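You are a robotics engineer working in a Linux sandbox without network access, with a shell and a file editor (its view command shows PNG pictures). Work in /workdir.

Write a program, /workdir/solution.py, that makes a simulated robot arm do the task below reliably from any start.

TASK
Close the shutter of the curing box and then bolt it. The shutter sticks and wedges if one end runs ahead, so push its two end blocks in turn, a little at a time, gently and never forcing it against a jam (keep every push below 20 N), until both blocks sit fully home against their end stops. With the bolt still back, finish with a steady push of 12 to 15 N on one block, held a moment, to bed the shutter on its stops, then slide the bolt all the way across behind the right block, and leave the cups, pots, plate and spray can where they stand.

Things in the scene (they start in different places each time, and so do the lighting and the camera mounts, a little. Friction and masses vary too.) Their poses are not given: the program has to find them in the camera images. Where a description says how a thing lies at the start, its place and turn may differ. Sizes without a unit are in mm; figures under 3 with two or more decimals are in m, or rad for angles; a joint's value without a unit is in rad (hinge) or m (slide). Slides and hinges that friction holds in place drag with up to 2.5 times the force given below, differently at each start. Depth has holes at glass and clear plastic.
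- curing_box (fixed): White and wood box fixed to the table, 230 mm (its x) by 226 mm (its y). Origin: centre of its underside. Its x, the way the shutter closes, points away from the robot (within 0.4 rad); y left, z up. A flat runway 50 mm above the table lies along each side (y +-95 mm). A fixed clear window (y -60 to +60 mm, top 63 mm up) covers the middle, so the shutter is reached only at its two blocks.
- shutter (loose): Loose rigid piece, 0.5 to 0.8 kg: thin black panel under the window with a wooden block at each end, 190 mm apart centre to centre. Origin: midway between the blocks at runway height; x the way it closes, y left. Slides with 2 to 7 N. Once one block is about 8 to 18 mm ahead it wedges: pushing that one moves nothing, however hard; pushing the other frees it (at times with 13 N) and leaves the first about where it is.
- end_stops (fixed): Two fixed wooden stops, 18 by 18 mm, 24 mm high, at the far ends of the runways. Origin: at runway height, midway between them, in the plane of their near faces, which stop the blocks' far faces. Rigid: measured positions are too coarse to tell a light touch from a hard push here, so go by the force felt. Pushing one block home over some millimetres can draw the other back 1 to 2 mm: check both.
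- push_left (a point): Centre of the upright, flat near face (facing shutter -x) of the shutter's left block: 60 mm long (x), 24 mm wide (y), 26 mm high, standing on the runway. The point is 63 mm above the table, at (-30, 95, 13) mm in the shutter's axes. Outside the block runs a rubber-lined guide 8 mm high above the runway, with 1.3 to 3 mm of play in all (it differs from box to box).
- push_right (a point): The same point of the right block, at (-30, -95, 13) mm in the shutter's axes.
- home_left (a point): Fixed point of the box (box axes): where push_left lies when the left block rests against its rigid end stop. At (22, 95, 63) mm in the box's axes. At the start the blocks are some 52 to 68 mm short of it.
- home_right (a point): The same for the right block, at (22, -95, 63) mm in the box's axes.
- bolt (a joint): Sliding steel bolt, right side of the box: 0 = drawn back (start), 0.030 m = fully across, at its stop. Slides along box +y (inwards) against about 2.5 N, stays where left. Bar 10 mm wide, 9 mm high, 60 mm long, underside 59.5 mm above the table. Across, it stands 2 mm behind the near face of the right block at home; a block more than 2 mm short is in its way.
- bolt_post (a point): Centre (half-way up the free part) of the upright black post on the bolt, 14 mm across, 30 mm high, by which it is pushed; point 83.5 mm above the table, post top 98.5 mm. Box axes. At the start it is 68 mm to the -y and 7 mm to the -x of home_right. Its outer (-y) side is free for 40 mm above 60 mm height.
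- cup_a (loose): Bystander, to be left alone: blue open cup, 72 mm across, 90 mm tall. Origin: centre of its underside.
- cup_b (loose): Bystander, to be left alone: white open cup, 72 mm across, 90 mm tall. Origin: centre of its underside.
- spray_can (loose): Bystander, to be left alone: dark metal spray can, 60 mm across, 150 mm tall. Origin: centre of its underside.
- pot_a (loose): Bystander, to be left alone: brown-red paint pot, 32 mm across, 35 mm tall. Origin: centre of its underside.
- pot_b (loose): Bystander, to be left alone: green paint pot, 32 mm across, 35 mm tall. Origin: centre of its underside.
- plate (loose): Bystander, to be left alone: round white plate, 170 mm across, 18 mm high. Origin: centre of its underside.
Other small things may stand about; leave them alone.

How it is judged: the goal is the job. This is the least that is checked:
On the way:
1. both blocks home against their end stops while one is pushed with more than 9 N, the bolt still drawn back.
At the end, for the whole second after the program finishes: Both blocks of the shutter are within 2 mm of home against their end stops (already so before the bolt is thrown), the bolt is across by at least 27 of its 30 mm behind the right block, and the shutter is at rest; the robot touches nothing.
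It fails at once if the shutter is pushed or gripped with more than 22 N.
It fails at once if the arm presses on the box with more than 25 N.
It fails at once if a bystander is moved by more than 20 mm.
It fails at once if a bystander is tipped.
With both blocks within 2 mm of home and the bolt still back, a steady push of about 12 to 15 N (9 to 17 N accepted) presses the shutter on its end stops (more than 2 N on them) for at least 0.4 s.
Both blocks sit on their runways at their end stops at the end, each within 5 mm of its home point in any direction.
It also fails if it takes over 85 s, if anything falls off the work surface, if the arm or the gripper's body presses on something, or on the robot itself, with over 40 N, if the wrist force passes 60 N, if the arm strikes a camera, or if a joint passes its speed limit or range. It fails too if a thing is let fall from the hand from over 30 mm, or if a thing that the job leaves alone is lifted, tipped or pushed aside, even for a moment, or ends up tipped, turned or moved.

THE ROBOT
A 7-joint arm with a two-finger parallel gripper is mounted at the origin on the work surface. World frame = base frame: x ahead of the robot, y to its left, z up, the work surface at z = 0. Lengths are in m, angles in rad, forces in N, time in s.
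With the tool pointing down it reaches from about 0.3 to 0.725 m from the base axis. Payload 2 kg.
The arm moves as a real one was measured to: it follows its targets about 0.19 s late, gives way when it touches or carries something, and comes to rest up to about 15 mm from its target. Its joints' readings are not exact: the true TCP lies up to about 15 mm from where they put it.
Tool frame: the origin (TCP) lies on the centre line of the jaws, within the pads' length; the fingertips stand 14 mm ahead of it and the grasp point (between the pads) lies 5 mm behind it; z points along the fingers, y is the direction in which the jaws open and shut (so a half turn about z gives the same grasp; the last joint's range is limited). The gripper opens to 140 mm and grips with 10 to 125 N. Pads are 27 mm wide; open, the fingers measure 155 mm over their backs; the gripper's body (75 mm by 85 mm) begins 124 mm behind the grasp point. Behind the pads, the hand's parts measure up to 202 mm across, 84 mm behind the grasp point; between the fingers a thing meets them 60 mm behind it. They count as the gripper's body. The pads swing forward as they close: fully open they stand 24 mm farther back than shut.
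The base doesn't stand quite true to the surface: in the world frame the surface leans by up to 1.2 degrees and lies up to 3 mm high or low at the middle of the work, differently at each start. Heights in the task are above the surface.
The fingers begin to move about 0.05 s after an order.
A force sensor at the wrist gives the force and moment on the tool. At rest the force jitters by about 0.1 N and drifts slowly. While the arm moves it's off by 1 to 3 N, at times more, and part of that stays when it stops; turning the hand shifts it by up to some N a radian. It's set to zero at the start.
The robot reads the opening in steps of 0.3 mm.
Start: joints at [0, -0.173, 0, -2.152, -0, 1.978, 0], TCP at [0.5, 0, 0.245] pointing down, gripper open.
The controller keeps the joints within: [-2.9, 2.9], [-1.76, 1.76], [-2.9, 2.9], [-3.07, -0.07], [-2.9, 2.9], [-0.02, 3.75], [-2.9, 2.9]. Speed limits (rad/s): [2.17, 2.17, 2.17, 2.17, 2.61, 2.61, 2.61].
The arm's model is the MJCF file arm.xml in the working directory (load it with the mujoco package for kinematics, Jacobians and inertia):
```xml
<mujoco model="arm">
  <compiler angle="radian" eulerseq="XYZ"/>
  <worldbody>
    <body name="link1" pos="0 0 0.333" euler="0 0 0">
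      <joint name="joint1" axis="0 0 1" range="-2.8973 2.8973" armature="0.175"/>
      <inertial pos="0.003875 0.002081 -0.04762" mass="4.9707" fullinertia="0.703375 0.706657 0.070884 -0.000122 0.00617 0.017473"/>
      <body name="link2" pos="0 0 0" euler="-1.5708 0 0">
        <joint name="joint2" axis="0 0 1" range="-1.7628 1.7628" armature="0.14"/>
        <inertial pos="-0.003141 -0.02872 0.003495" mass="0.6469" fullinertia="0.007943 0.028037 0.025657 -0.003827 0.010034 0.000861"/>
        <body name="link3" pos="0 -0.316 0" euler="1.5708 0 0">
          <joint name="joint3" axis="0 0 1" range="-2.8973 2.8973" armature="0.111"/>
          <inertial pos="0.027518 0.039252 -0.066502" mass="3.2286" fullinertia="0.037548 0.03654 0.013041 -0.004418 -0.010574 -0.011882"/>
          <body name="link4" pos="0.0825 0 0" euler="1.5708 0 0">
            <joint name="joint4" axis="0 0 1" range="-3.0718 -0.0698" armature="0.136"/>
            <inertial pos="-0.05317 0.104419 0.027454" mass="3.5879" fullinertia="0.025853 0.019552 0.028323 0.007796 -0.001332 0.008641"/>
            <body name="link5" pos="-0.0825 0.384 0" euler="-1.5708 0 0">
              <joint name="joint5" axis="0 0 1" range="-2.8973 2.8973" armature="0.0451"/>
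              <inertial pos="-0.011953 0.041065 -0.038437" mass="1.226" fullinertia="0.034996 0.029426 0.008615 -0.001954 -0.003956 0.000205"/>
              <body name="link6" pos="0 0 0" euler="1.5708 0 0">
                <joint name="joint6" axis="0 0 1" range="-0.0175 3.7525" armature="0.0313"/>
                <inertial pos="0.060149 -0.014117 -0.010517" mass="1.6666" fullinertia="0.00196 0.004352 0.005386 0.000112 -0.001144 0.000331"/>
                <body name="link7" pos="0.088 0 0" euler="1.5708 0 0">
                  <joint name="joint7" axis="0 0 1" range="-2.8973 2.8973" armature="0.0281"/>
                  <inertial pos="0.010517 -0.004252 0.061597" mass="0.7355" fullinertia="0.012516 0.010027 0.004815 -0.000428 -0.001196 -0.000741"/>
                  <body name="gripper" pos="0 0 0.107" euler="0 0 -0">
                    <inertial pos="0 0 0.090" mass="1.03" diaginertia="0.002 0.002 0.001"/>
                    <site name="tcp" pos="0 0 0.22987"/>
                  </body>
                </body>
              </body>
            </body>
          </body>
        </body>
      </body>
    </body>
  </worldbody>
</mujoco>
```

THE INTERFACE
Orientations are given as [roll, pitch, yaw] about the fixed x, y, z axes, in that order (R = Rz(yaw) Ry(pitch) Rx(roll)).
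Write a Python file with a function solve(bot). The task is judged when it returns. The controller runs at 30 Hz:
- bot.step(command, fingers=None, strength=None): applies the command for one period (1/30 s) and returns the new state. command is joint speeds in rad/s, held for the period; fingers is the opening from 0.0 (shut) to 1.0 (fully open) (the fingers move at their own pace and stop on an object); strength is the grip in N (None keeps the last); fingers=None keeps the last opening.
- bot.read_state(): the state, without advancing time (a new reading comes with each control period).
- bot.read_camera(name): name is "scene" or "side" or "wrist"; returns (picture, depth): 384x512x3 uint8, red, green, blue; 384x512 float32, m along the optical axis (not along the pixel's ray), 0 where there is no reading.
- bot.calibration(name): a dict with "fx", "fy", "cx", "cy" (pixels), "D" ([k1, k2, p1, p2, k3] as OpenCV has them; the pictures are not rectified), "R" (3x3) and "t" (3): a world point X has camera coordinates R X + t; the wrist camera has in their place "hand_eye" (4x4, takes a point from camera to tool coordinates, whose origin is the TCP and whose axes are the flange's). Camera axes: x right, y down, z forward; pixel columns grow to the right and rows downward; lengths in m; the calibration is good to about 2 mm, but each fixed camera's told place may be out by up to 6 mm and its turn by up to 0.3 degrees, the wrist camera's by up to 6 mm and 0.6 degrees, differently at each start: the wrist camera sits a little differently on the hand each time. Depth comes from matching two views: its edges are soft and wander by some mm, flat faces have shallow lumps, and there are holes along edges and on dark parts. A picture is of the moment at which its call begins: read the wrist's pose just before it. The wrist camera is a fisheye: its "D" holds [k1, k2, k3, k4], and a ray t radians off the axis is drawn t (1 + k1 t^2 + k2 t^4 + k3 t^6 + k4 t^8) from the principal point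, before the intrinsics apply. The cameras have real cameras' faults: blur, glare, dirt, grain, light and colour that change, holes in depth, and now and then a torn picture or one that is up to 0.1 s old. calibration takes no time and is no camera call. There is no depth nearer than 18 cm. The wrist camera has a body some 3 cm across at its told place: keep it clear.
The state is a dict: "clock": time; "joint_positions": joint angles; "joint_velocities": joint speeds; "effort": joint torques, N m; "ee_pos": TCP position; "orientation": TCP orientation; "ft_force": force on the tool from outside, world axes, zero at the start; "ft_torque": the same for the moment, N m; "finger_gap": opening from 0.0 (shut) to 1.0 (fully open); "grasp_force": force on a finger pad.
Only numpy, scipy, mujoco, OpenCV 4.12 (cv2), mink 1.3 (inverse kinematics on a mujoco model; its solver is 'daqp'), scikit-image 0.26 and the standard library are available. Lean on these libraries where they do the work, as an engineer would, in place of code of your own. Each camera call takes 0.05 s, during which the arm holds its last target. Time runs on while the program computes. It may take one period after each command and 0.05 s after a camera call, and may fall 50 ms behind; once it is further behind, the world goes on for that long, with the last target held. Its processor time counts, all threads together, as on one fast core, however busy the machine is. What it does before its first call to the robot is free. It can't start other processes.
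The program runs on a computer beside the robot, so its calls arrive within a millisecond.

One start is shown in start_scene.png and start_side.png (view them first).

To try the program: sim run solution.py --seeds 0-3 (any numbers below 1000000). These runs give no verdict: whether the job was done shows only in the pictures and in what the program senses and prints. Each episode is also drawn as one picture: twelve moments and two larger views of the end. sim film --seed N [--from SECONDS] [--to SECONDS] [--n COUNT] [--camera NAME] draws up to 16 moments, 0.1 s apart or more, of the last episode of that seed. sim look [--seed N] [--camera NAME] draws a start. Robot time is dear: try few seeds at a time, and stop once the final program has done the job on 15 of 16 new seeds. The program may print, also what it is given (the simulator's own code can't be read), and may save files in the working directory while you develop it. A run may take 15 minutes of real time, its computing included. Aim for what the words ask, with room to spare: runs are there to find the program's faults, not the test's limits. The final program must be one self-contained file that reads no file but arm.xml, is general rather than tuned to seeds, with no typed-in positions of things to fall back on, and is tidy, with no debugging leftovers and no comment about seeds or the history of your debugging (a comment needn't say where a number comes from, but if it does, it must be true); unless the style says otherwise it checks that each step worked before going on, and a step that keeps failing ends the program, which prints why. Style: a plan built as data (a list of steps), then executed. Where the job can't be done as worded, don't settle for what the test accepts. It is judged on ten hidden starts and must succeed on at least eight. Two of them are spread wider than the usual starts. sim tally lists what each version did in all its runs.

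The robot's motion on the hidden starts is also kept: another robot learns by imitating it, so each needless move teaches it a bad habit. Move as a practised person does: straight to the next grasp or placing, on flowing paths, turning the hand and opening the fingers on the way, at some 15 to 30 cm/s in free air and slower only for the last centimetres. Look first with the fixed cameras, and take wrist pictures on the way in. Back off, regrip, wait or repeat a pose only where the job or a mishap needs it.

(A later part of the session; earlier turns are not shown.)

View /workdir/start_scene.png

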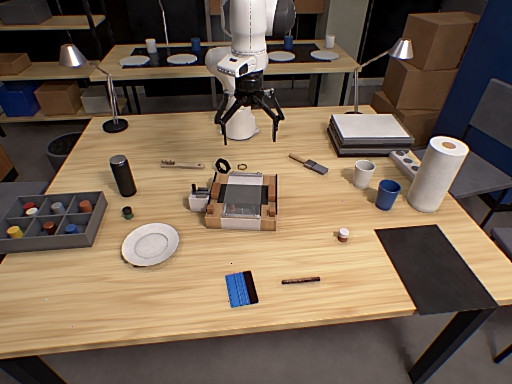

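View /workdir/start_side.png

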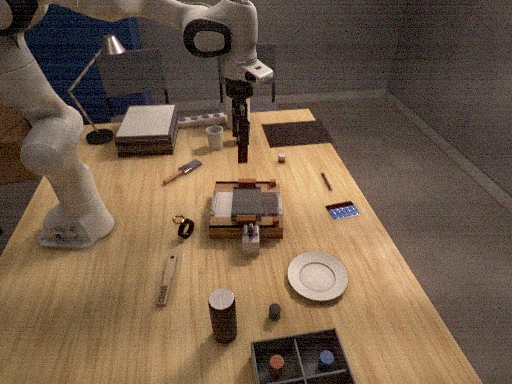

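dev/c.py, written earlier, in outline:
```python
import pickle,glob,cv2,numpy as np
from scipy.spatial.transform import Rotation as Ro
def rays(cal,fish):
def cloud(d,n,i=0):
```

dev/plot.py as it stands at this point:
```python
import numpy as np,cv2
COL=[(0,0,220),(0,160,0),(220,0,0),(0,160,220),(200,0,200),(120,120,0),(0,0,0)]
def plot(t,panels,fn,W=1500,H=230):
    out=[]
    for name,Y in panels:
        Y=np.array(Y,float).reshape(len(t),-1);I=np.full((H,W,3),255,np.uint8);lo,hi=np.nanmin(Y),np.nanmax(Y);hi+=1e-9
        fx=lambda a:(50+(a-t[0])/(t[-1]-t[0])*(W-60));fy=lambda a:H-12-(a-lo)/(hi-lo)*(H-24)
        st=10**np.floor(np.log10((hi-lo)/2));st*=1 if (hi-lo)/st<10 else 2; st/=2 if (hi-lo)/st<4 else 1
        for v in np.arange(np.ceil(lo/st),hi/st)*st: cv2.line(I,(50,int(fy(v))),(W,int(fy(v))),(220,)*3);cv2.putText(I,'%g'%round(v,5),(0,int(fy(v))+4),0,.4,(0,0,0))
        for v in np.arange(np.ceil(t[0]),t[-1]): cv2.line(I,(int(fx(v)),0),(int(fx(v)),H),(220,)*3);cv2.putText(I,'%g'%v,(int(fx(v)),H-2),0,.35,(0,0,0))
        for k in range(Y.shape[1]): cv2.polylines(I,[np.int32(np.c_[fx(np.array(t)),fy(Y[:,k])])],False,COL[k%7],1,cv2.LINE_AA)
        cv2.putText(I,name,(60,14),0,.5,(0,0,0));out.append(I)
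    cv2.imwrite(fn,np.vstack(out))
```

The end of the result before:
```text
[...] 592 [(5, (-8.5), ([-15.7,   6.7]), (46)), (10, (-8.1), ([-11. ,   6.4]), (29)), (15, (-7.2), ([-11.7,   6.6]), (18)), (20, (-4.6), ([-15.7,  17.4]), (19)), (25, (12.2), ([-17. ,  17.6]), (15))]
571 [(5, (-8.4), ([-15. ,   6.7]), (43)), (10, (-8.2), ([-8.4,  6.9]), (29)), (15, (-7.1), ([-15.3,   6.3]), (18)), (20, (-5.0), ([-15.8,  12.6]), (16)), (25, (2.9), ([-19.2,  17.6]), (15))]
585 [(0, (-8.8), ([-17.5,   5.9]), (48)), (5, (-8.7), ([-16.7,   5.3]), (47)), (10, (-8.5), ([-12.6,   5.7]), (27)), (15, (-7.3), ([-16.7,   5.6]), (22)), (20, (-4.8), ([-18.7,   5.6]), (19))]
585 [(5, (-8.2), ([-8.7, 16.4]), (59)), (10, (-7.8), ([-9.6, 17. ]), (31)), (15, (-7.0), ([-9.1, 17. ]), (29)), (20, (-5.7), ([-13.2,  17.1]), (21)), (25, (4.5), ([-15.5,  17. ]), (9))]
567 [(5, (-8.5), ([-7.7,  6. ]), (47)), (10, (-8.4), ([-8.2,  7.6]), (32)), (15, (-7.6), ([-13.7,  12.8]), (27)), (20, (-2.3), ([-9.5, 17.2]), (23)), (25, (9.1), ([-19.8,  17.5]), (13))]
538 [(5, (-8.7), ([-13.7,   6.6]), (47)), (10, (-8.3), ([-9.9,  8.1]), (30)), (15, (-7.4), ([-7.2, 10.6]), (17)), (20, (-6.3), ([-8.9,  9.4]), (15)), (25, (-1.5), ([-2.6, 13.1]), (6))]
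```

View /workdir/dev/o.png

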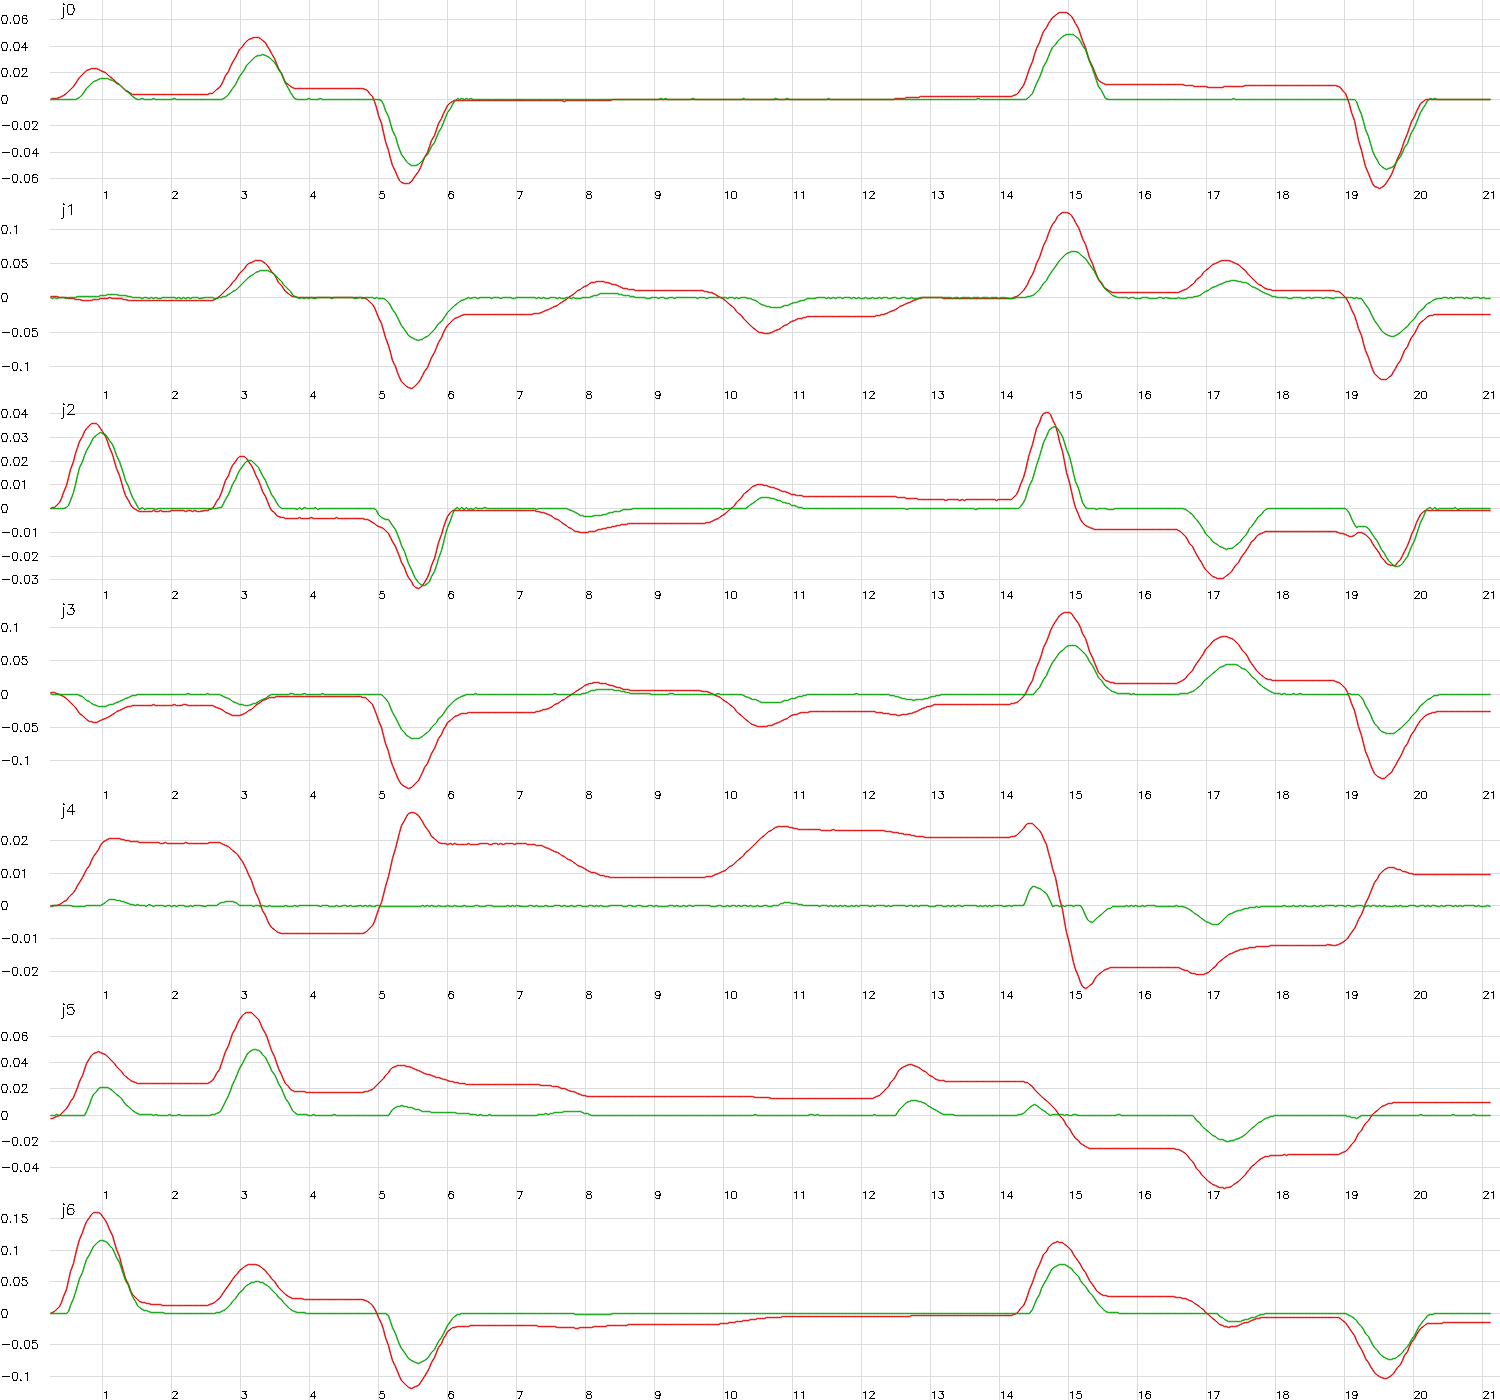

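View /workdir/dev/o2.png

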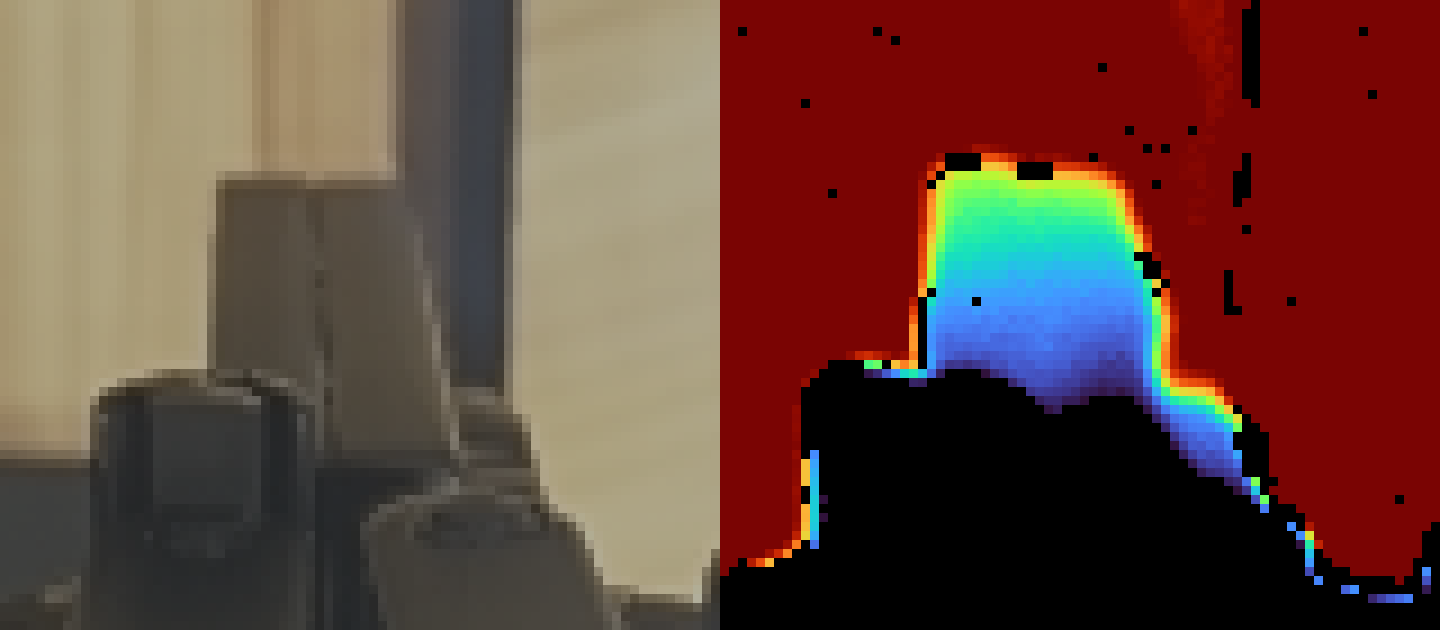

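```bash
cd /workdir; cat > dev/a3.py <<'E'
import sys; sys.path.insert(0,'/workdir/dev')
from c import *; from plot import plot
import mujoco
np.set_printoptions(suppress=True,linewidth=160,precision=3)
m=mujoco.MjModel.from_xml_path('arm.xml');md=mujoco.MjData(m)
for f in sorted(glob.glob('data/e1*')):
  d=pickle.load(open(f,'rb'));L=d['log'];g=lambda k:np.array([s[k] for s in L])
  q=g('joint_positions');qc=g('qc');v=g('joint_velocities');t=g('clock');tau=g('effort')
  acc=np.gradient(v,axis=0)*30
  G=[];Js=[];In=[]
  for a,b,c in zip(q,v,acc):
    md.qpos[:]=a;md.qvel[:]=0;mujoco.mj_forward(m,md);G.append(md.qfrc_bias.copy());J=np.zeros((6,7));mujoco.mj_jacSite(m,md,J[:3],J[3:],0);Js.append(J)
    r=np.zeros(7);mujoco.mj_mulM(m,md,r,c);In.append(r)
  tau=tau-np.array(G);Js=np.array(Js);In=np.array(In);N=len(t)
  for dl in (0,.5,1,1.5,2):
    e=np.array([np.interp(np.arange(N)-dl,np.arange(N),qc[:,j]) for j in range(7)]).T-q
    def cols(e): return [e*np.eye(7)[j] for j in range(7)]+[np.einsum('nij,nik,nk->nj',Js[:,s],Js[:,s],e) for s in(slice(0,3),slice(3,6))]
    A=np.stack(cols(e)+cols(-v)+[np.ones((N,1))*np.eye(7)[j] for j in range(7)],-1).reshape(N*7,-1)
    c=np.linalg.lstsq(A,tau.ravel(),rcond=None)[0];print(dl,(tau.ravel()-A@c).reshape(N,7).std(0),c[:9].round(1),c[9:18].round(1),c[18:].round(2))
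    if dl==1: ts=(A[:,:18]@c[:18]).reshape(N,7)
  for j in range(7):
    k=abs(v[:,j])>.01;A=np.c_[np.sign(v[:,j]),v[:,j],np.ones(N)];y=(ts-In)[:,j];c=np.linalg.lstsq(A[k],y[k],rcond=None)[0];print(j,c,(y-A@c)[k].std().round(2))
E
python dev/a3.py
```

```text
0 [0.221 0.262 0.152 0.267 0.138 0.063 0.105] [74.  41.8 88.5 37.8 35.9 21.7  9.5 84.8  8.9] [12.2  9.3 13.4  8.2  6.9  3.2  1.5  9.9  1.2] [-0.14  0.65 -0.04 -0.33 -0.   -0.12 -0.07]
0.5 [0.228 0.246 0.153 0.253 0.119 0.045 0.087] [82.5 43.  98.6 39.7 34.9 21.2 10.1 95.7  9.9] [12.8  9.3 13.7  8.3  6.6  2.7  1.5  9.9  1.3] [-0.15  0.66 -0.03 -0.31 -0.   -0.12 -0.07]
1 [0.244 0.236 0.177 0.245 0.1   0.031 0.067] [ 93.2  43.9 109.7  41.5  33.6  20.4  10.3 107.7  11.1] [13.5  9.2 13.9  8.4  6.2  2.2  1.4  9.8  1.3] [-0.16  0.67 -0.02 -0.3  -0.   -0.12 -0.07]
1.5 [0.267 0.232 0.221 0.244 0.084 0.028 0.052] [104.4  44.7 118.9  43.1  32.2  19.6  10.3 117.3  12.3] [13.9  9.  13.5  8.3  5.8  1.7  1.3  9.   1.3] [-0.17  0.68 -0.01 -0.29 -0.   -0.12 -0.07]
2 [0.303 0.236 0.285 0.251 0.073 0.035 0.045] [117.7  45.1 126.7  44.6  30.8  18.7  10.  125.5  13.6] [14.3  8.6 12.6  8.1  5.3  1.1  1.2  7.7  1.2] [-0.19  0.68  0.   -0.28 -0.01 -0.12 -0.06]
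0 [0.719 0.541 0.261] 0.18
1 [ 0.833  1.262 -0.373] 0.16
2 [ 0.598  0.566 -0.048] 0.23
3 [ 0.763  0.472 -0.334] 0.27
4 [ 0.933 -0.784  0.158] 0.1
5 [ 0.787 -0.046 -0.213] 0.05
6 [0.313 0.08  0.056] 0.07
0 [0.164 0.215 0.255 0.327 0.1   0.126 0.128] [ 56.7  40.7  49.7  25.6  38.5  28.1  13.  113.    1. ] [10.3  8.2  7.6  6.6  8.   4.5  2.1 12.2  0.2] [-0.37  0.18 -0.35 -0.68  0.   -0.19 -0.04]
0.5 [0.153 0.184 0.263 0.297 0.093 0.129 0.114] [ 63.4  43.4  49.7  27.8  38.2  28.2  14.2 127.7   1.1] [10.6  8.5  6.8  7.   7.8  4.1  2.1 13.   0.1] [-0.4   0.19 -0.36 -0.65 -0.   -0.18 -0.04]
1 [0.145 0.159 0.276 0.267 0.088 0.14  0.1  ] [ 71.4  45.9  48.3  30.   37.6  28.2  15.2 145.8   1.3] [11.   8.7  5.9  7.2  7.5  3.7  2.1 14.1  0.1] [-0.45  0.2  -0.37 -0.62 -0.01 -0.18 -0.04]
1.5 [0.148 0.148 0.293 0.244 0.085 0.154 0.09 ] [ 79.   48.1  45.8  31.7  36.9  28.   15.8 163.9   1.5] [10.9  8.7  4.8  7.3  6.9  3.3  2.  14.5  0.1] [-0.49  0.2  -0.39 -0.59 -0.01 -0.17 -0.04]
2 [0.164 0.155 0.314 0.233 0.083 0.172 0.083] [ 87.2  49.9  42.2  33.1  36.1  27.8  16.2 184.2   1.8] [10.7  8.5  3.6  7.2  6.3  2.8  1.8 14.8  0.1] [-0.53  0.2  -0.42 -0.57 -0.02 -0.16 -0.04]
0 [0.791 0.265 0.349] 0.22
1 [ 0.829  0.669 -0.386] 0.23
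2 [0.477 1.247 0.032] 0.36
3 [ 0.54   1.064 -0.305] 0.34
4 [ 0.893 -0.617  0.226] 0.07
5 [ 0.71   0.249 -0.132] 0.17
6 [0.271 0.195 0.04 ] 0.12
```

```bash
cd /workdir; cat > dev/exp2.py <<'E'
import numpy as np,pickle,time
def solve(bot):
    s=bot.read_state();q0=s['joint_positions'].copy();qc=q0.copy();rng=np.random.default_rng(0);log=[];off=np.zeros(7)
    q1=q0+np.array([0,.1,0,-.2,0,.3,0])
    for i in range(330):
        base=q0+(q1-q0)*min(1,i/30)
        if i>45:
            ch=rng.random(7)<.15; amp=.012 if i<150 else .035
            off[ch]=rng.uniform(-amp,amp,7)[ch]
        v=np.clip((base+off-qc)*30,-2,2);qc=qc+v/30
        log.append(dict(bot.step(v,fingers=0.),qc=qc.copy()))
    pickle.dump(log,open('/workdir/data/e2_%d.pkl'%(time.time()*1e3%1e6),'wb'))
E
sim run dev/exp2.py --seeds 3-4
cat > dev/a4.py <<'E'
import sys; sys.path.insert(0,'/workdir/dev')
from c import *; from plot import plot
import mujoco
np.set_printoptions(suppress=True,linewidth=190,precision=3)
m=mujoco.MjModel.from_xml_path('arm.xml');md=mujoco.MjData(m)
for f in sorted(glob.glob('data/e2*')):
  L=pickle.load(open(f,'rb'));g=lambda k:np.array([s[k] for s in L])
  q=g('joint_positions');qc=g('qc');v=g('joint_velocities');t=g('clock');tau=g('effort')
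  G=[];Js=[]
  for a in q:
    md.qpos[:]=a;md.qvel[:]=0;mujoco.mj_forward(m,md);G.append(md.qfrc_bias.copy());J=np.zeros((6,7));mujoco.mj_jacSite(m,md,J[:3],J[3:],0);Js.append(J)
  tau=tau-np.array(G);N=len(t);k=np.arange(45,N)
  A=np.c_[qc[k]-q[k],qc[k-1]-q[k],qc[k-2]-q[k],qc[k-3]-q[k],-v[k],np.ones(len(k))]
  c=np.linalg.lstsq(A,tau[k],rcond=None)[0].T;print((tau[k]-A@c.T).std(0))
  for i in range(4):print('lag',i,np.diag(c[:,7*i:7*i+7]))
  K=sum(c[:,7*i:7*i+7] for i in range(4));print(K.round(1));print(c[:,28:35].round(1));print(c[:,35])
  J=Js[100];print('cart K',np.linalg.inv(J[:3]@np.linalg.inv(K)@J[:3].T).round(0))
plot(t,[('j%d'%j,np.c_[(qc-q)[:,j]*K[j,j],tau[:,j],v[:,j]*10]) for j in range(7)],'dev/o.png',H=200)
E
python dev/a4.py
```

View /workdir/dev/o.png

```text
seed 3: ran (12.3 s)
  peaks (forces smoothed over 0.04 s; joint_speed as a share of its limit): {'wrist_N': 4.44, 'joint_speed': 0.12}
seed 4: ran (12.3 s)
  peaks (forces smoothed over 0.04 s; joint_speed as a share of its limit): {'wrist_N': 4.45, 'joint_speed': 0.12}
seed 3 drawn, picture: /workdir/pics/film_12_3.png
seed 4 drawn, picture: /workdir/pics/film_12_4.png
2 run
[0.035 0.042 0.036 0.043 0.018 0.023 0.011]
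lag 0 [-0.438 -0.603 -0.074 -0.43   0.22   0.123 -0.053]
lag 1 [ 0.622  1.117  0.154  0.405 -0.15   0.245  0.112]
lag 2 [157.389 146.82  168.028 157.44   50.662  48.757  25.735]
lag 3 [-0.152 -1.047 -0.468 -2.448 -0.682 -1.145 -0.93 ]
[[ 157.4    0.4  116.9   -0.    -4.6    0.   -14.7]
 [   0.3  146.3    1.1 -101.9    0.7  -32.5    0.1]
 [ 117.7    0.3  167.6    0.4   -5.4    0.2  -14.8]
 [   0.1 -101.6   -1.4  155.    -0.2   44.4   -0.3]
 [  -5.1   -0.3   -5.7    0.5   50.     0.1    9.4]
 [  -0.2  -32.4   -0.8   44.5   -0.2   48.    -0.2]
 [ -15.7    0.   -15.5   -0.     9.5    0.1   24.9]]
[[ 16.7   0.3  11.    0.1  -0.9   0.2  -1.8]
 [ -0.   18.5   0.2  -9.8   0.   -3.3   0.1]
 [ 11.1   0.3  17.1   0.1  -1.    0.2  -1.9]
 [  0.2 -10.   -0.3  17.8  -0.    4.3  -0.1]
 [ -0.9  -0.1  -0.9   0.    5.7   0.    1.2]
 [  0.   -3.6  -0.1   4.7   0.    4.3  -0.1]
 [ -2.   -0.   -2.   -0.    1.2  -0.    3.1]]
[ 0.086  0.496  0.093 -0.277  0.001 -0.117 -0.07 ]
cart K [[ 373.   -1. -170.]
 [   2.  372.    0.]
 [-170.   -2.  621.]]
[0.033 0.042 0.035 0.044 0.018 0.023 0.011]
lag 0 [-0.494 -0.714 -0.341 -0.3    0.162  0.015 -0.072]
lag 1 [ 0.41   1.193  0.034  0.228 -0.052  0.388  0.115]
lag 2 [157.734 146.797 168.25  157.451  50.557  48.788  25.771]
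lag 3 [-0.176 -0.988 -0.543 -2.819 -0.701 -1.098 -0.919]
[[ 157.5    0.8  116.7    0.3   -4.8    0.2  -15.2]
 [   0.   146.3    1.1 -101.6    0.3  -32.4    0.1]
 [ 117.8    0.6  167.4    0.8   -5.9    0.4  -15.3]
 [   0.5 -101.5   -0.9  154.6    0.3   44.2   -0.3]
 [  -5.1   -0.2   -5.7    0.4   50.     0.1    9.4]
 [   0.1  -32.6   -0.6   44.7   -0.1   48.1   -0.1]
 [ -15.8   -0.1  -15.7   -0.1    9.5    0.1   24.9]]
[[ 16.7   0.4  11.    0.1  -0.9   0.2  -2. ]
 [ -0.1  18.5   0.2  -9.8  -0.   -3.3   0.1]
 [ 11.1   0.4  17.    0.2  -1.    0.2  -2. ]
 [  0.3 -10.   -0.2  17.7   0.1   4.3  -0. ]
 [ -0.8  -0.1  -0.9   0.    5.7   0.    1.2]
 [  0.1  -3.6  -0.1   4.7   0.1   4.4  -0.1]
 [ -2.   -0.1  -2.   -0.    1.2  -0.    3.1]]
[-0.123 -0.201 -0.129 -0.65  -0.016 -0.195 -0.075]
cart K [[ 373.    0. -170.]
 [   3.  370.   -1.]
 [-172.   -1.  621.]]
```

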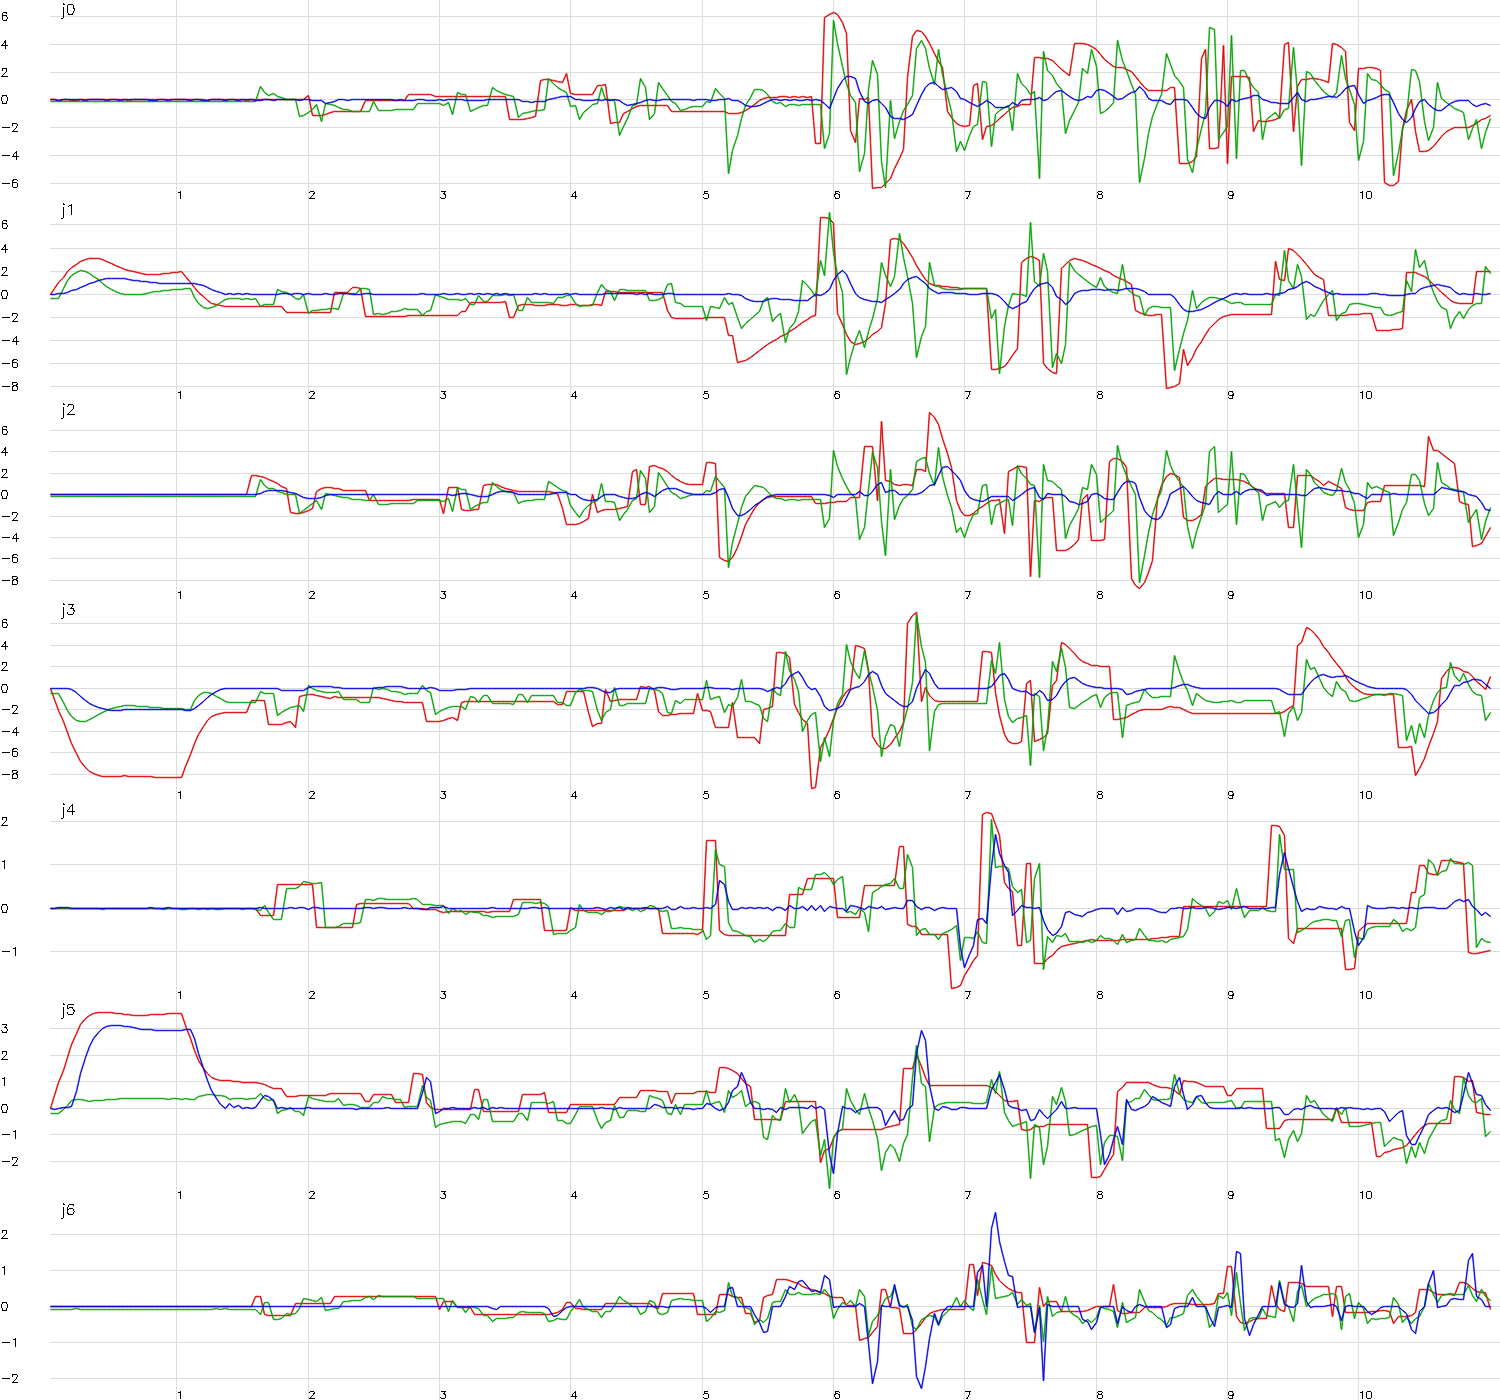

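```bash
cd /workdir; cat > dev/a5.py <<'E'
import sys; sys.path.insert(0,'/workdir/dev')
from c import *; from plot import plot
import mujoco
np.set_printoptions(suppress=True,linewidth=190,precision=3)
m=mujoco.MjModel.from_xml_path('arm.xml');md=mujoco.MjData(m)
for f in sorted(glob.glob('data/e[12]*')):
  L=pickle.load(open(f,'rb'));L=L['log'] if type(L)==dict else L;g=lambda k:np.array([s[k] for s in L])
  q=g('joint_positions');qc=g('qc');v=g('joint_velocities');t=g('clock');tau=g('effort');G=[];Js=[];In=[];acc=np.gradient(v,axis=0)*30
  for a,b,c in zip(q,v,acc):
    md.qpos[:]=a;md.qvel[:]=0;mujoco.mj_forward(m,md);G.append(md.qfrc_bias.copy());J=np.zeros((6,7));mujoco.mj_jacBody(m,md,J[:3],J[3:],m.body('gripper').id);Js.append(J)
    r=np.zeros(7);mujoco.mj_mulM(m,md,r,c);In.append(r)
  tau=tau-np.array(G);Js=np.array(Js);N=len(t);In=np.array(In)
  e=np.vstack([qc[:1],qc[:1],qc[:-2]])-q
  def cols(e): return [e*np.eye(7)[j] for j in range(7)]+[np.einsum('nij,nik,nk->nj',Js[:,s],Js[:,s],e) for s in(slice(0,3),slice(3,6))]
  A=np.stack(cols(e)+cols(-v)+[np.ones((N,1))*np.eye(7)[j] for j in range(7)],-1).reshape(N*7,-1)
  c=np.linalg.lstsq(A,tau.ravel(),rcond=None)[0];print(f,(tau.ravel()-A@c).reshape(N,7).std(0),c[:9].round(1),c[9:18].round(1),c[18:].round(2))
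  if 'e1' in f:
    ts=(A[:,:18]@np.array([40,30,50,25,35,25,10,400,15,4,6,5,5,3,2,1,37,2])).reshape(N,7)
    for j in range(7):
      k=abs(v[:,j])>.008;B=np.c_[np.sign(v[:,j]),v[:,j],np.ones(N),acc[:,j]];y=(ts-In)[:,j];c=np.linalg.lstsq(B[k],y[k],rcond=None)[0];print(j,c,(y-B@c)[k].std().round(2))
    P=[('j%d'%j,np.c_[(ts-In)[:,j],tau[:,j],np.clip(v[:,j]*10,-1,1)]) for j in range(7)];tt=t
plot(tt,P,'dev/o.png',H=200)
E
python dev/a5.py
```

View /workdir/dev/o.png

```text
data/e1_0.460_0.180.pkl [0.054 0.025 0.038 0.029 0.03  0.012 0.029] [ 41.8  27.6  50.6  26.3  32.2  23.3   7.9 413.7  18.3] [ 6.   7.2  6.2  5.7  3.6  1.7  1.1 35.8  2.3] [-0.14  0.6  -0.13 -0.22  0.   -0.1  -0.06]
0 [ 0.721  1.164  0.203 -0.167] 0.07
1 [ 0.967  2.023 -0.401  0.034] 0.08
2 [ 0.595  0.764  0.07  -0.149] 0.1
3 [ 0.788  0.445 -0.419 -0.056] 0.06
4 [ 0.876  0.772  0.15  -0.033] 0.02
5 [ 0.782  0.022 -0.239  0.011] 0.02
6 [0.349 0.256 0.069 0.015] 0.0
data/e1_0.515_0.085.pkl [0.049 0.032 0.027 0.043 0.008 0.009 0.007] [ 37.   29.1  46.5  24.4  35.1  25.2   9.9 408.4  15.2] [ 5.1  7.3  5.7  5.4  3.9  1.9  1.3 35.9  1.9] [-0.32  0.13 -0.36 -0.47 -0.01 -0.16 -0.07]
0 [ 0.687  1.467  0.259 -0.116] 0.13
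1 [ 0.938  1.657 -0.375 -0.012] 0.1
2 [ 0.617  0.279  0.071 -0.272] 0.12
3 [ 0.767  0.545 -0.419 -0.058] 0.08
4 [0.875 0.291 0.19  0.007] 0.01
5 [ 0.779 -0.045 -0.191  0.002] 0.02
6 [0.348 0.248 0.067 0.012] 0.0
data/e2_989564.pkl [0.036 0.046 0.04  0.05  0.021 0.026 0.018] [ 39.2  28.7  49.8  26.8  34.1  24.4   9.3 418.6  16.2] [ 5.6  7.5  5.9  5.9  3.6  1.8  1.1 37.2  2.1] [ 0.08  0.5   0.09 -0.26 -0.   -0.12 -0.07]
data/e2_989633.pkl [0.034 0.057 0.038 0.062 0.022 0.026 0.018] [ 39.5  29.   49.9  26.7  33.8  24.3   9.3 415.9  16.3] [ 5.6  7.7  5.8  6.   3.7  1.8  1.2 37.5  2.1] [-0.13 -0.21 -0.14 -0.63 -0.02 -0.2  -0.07]
```

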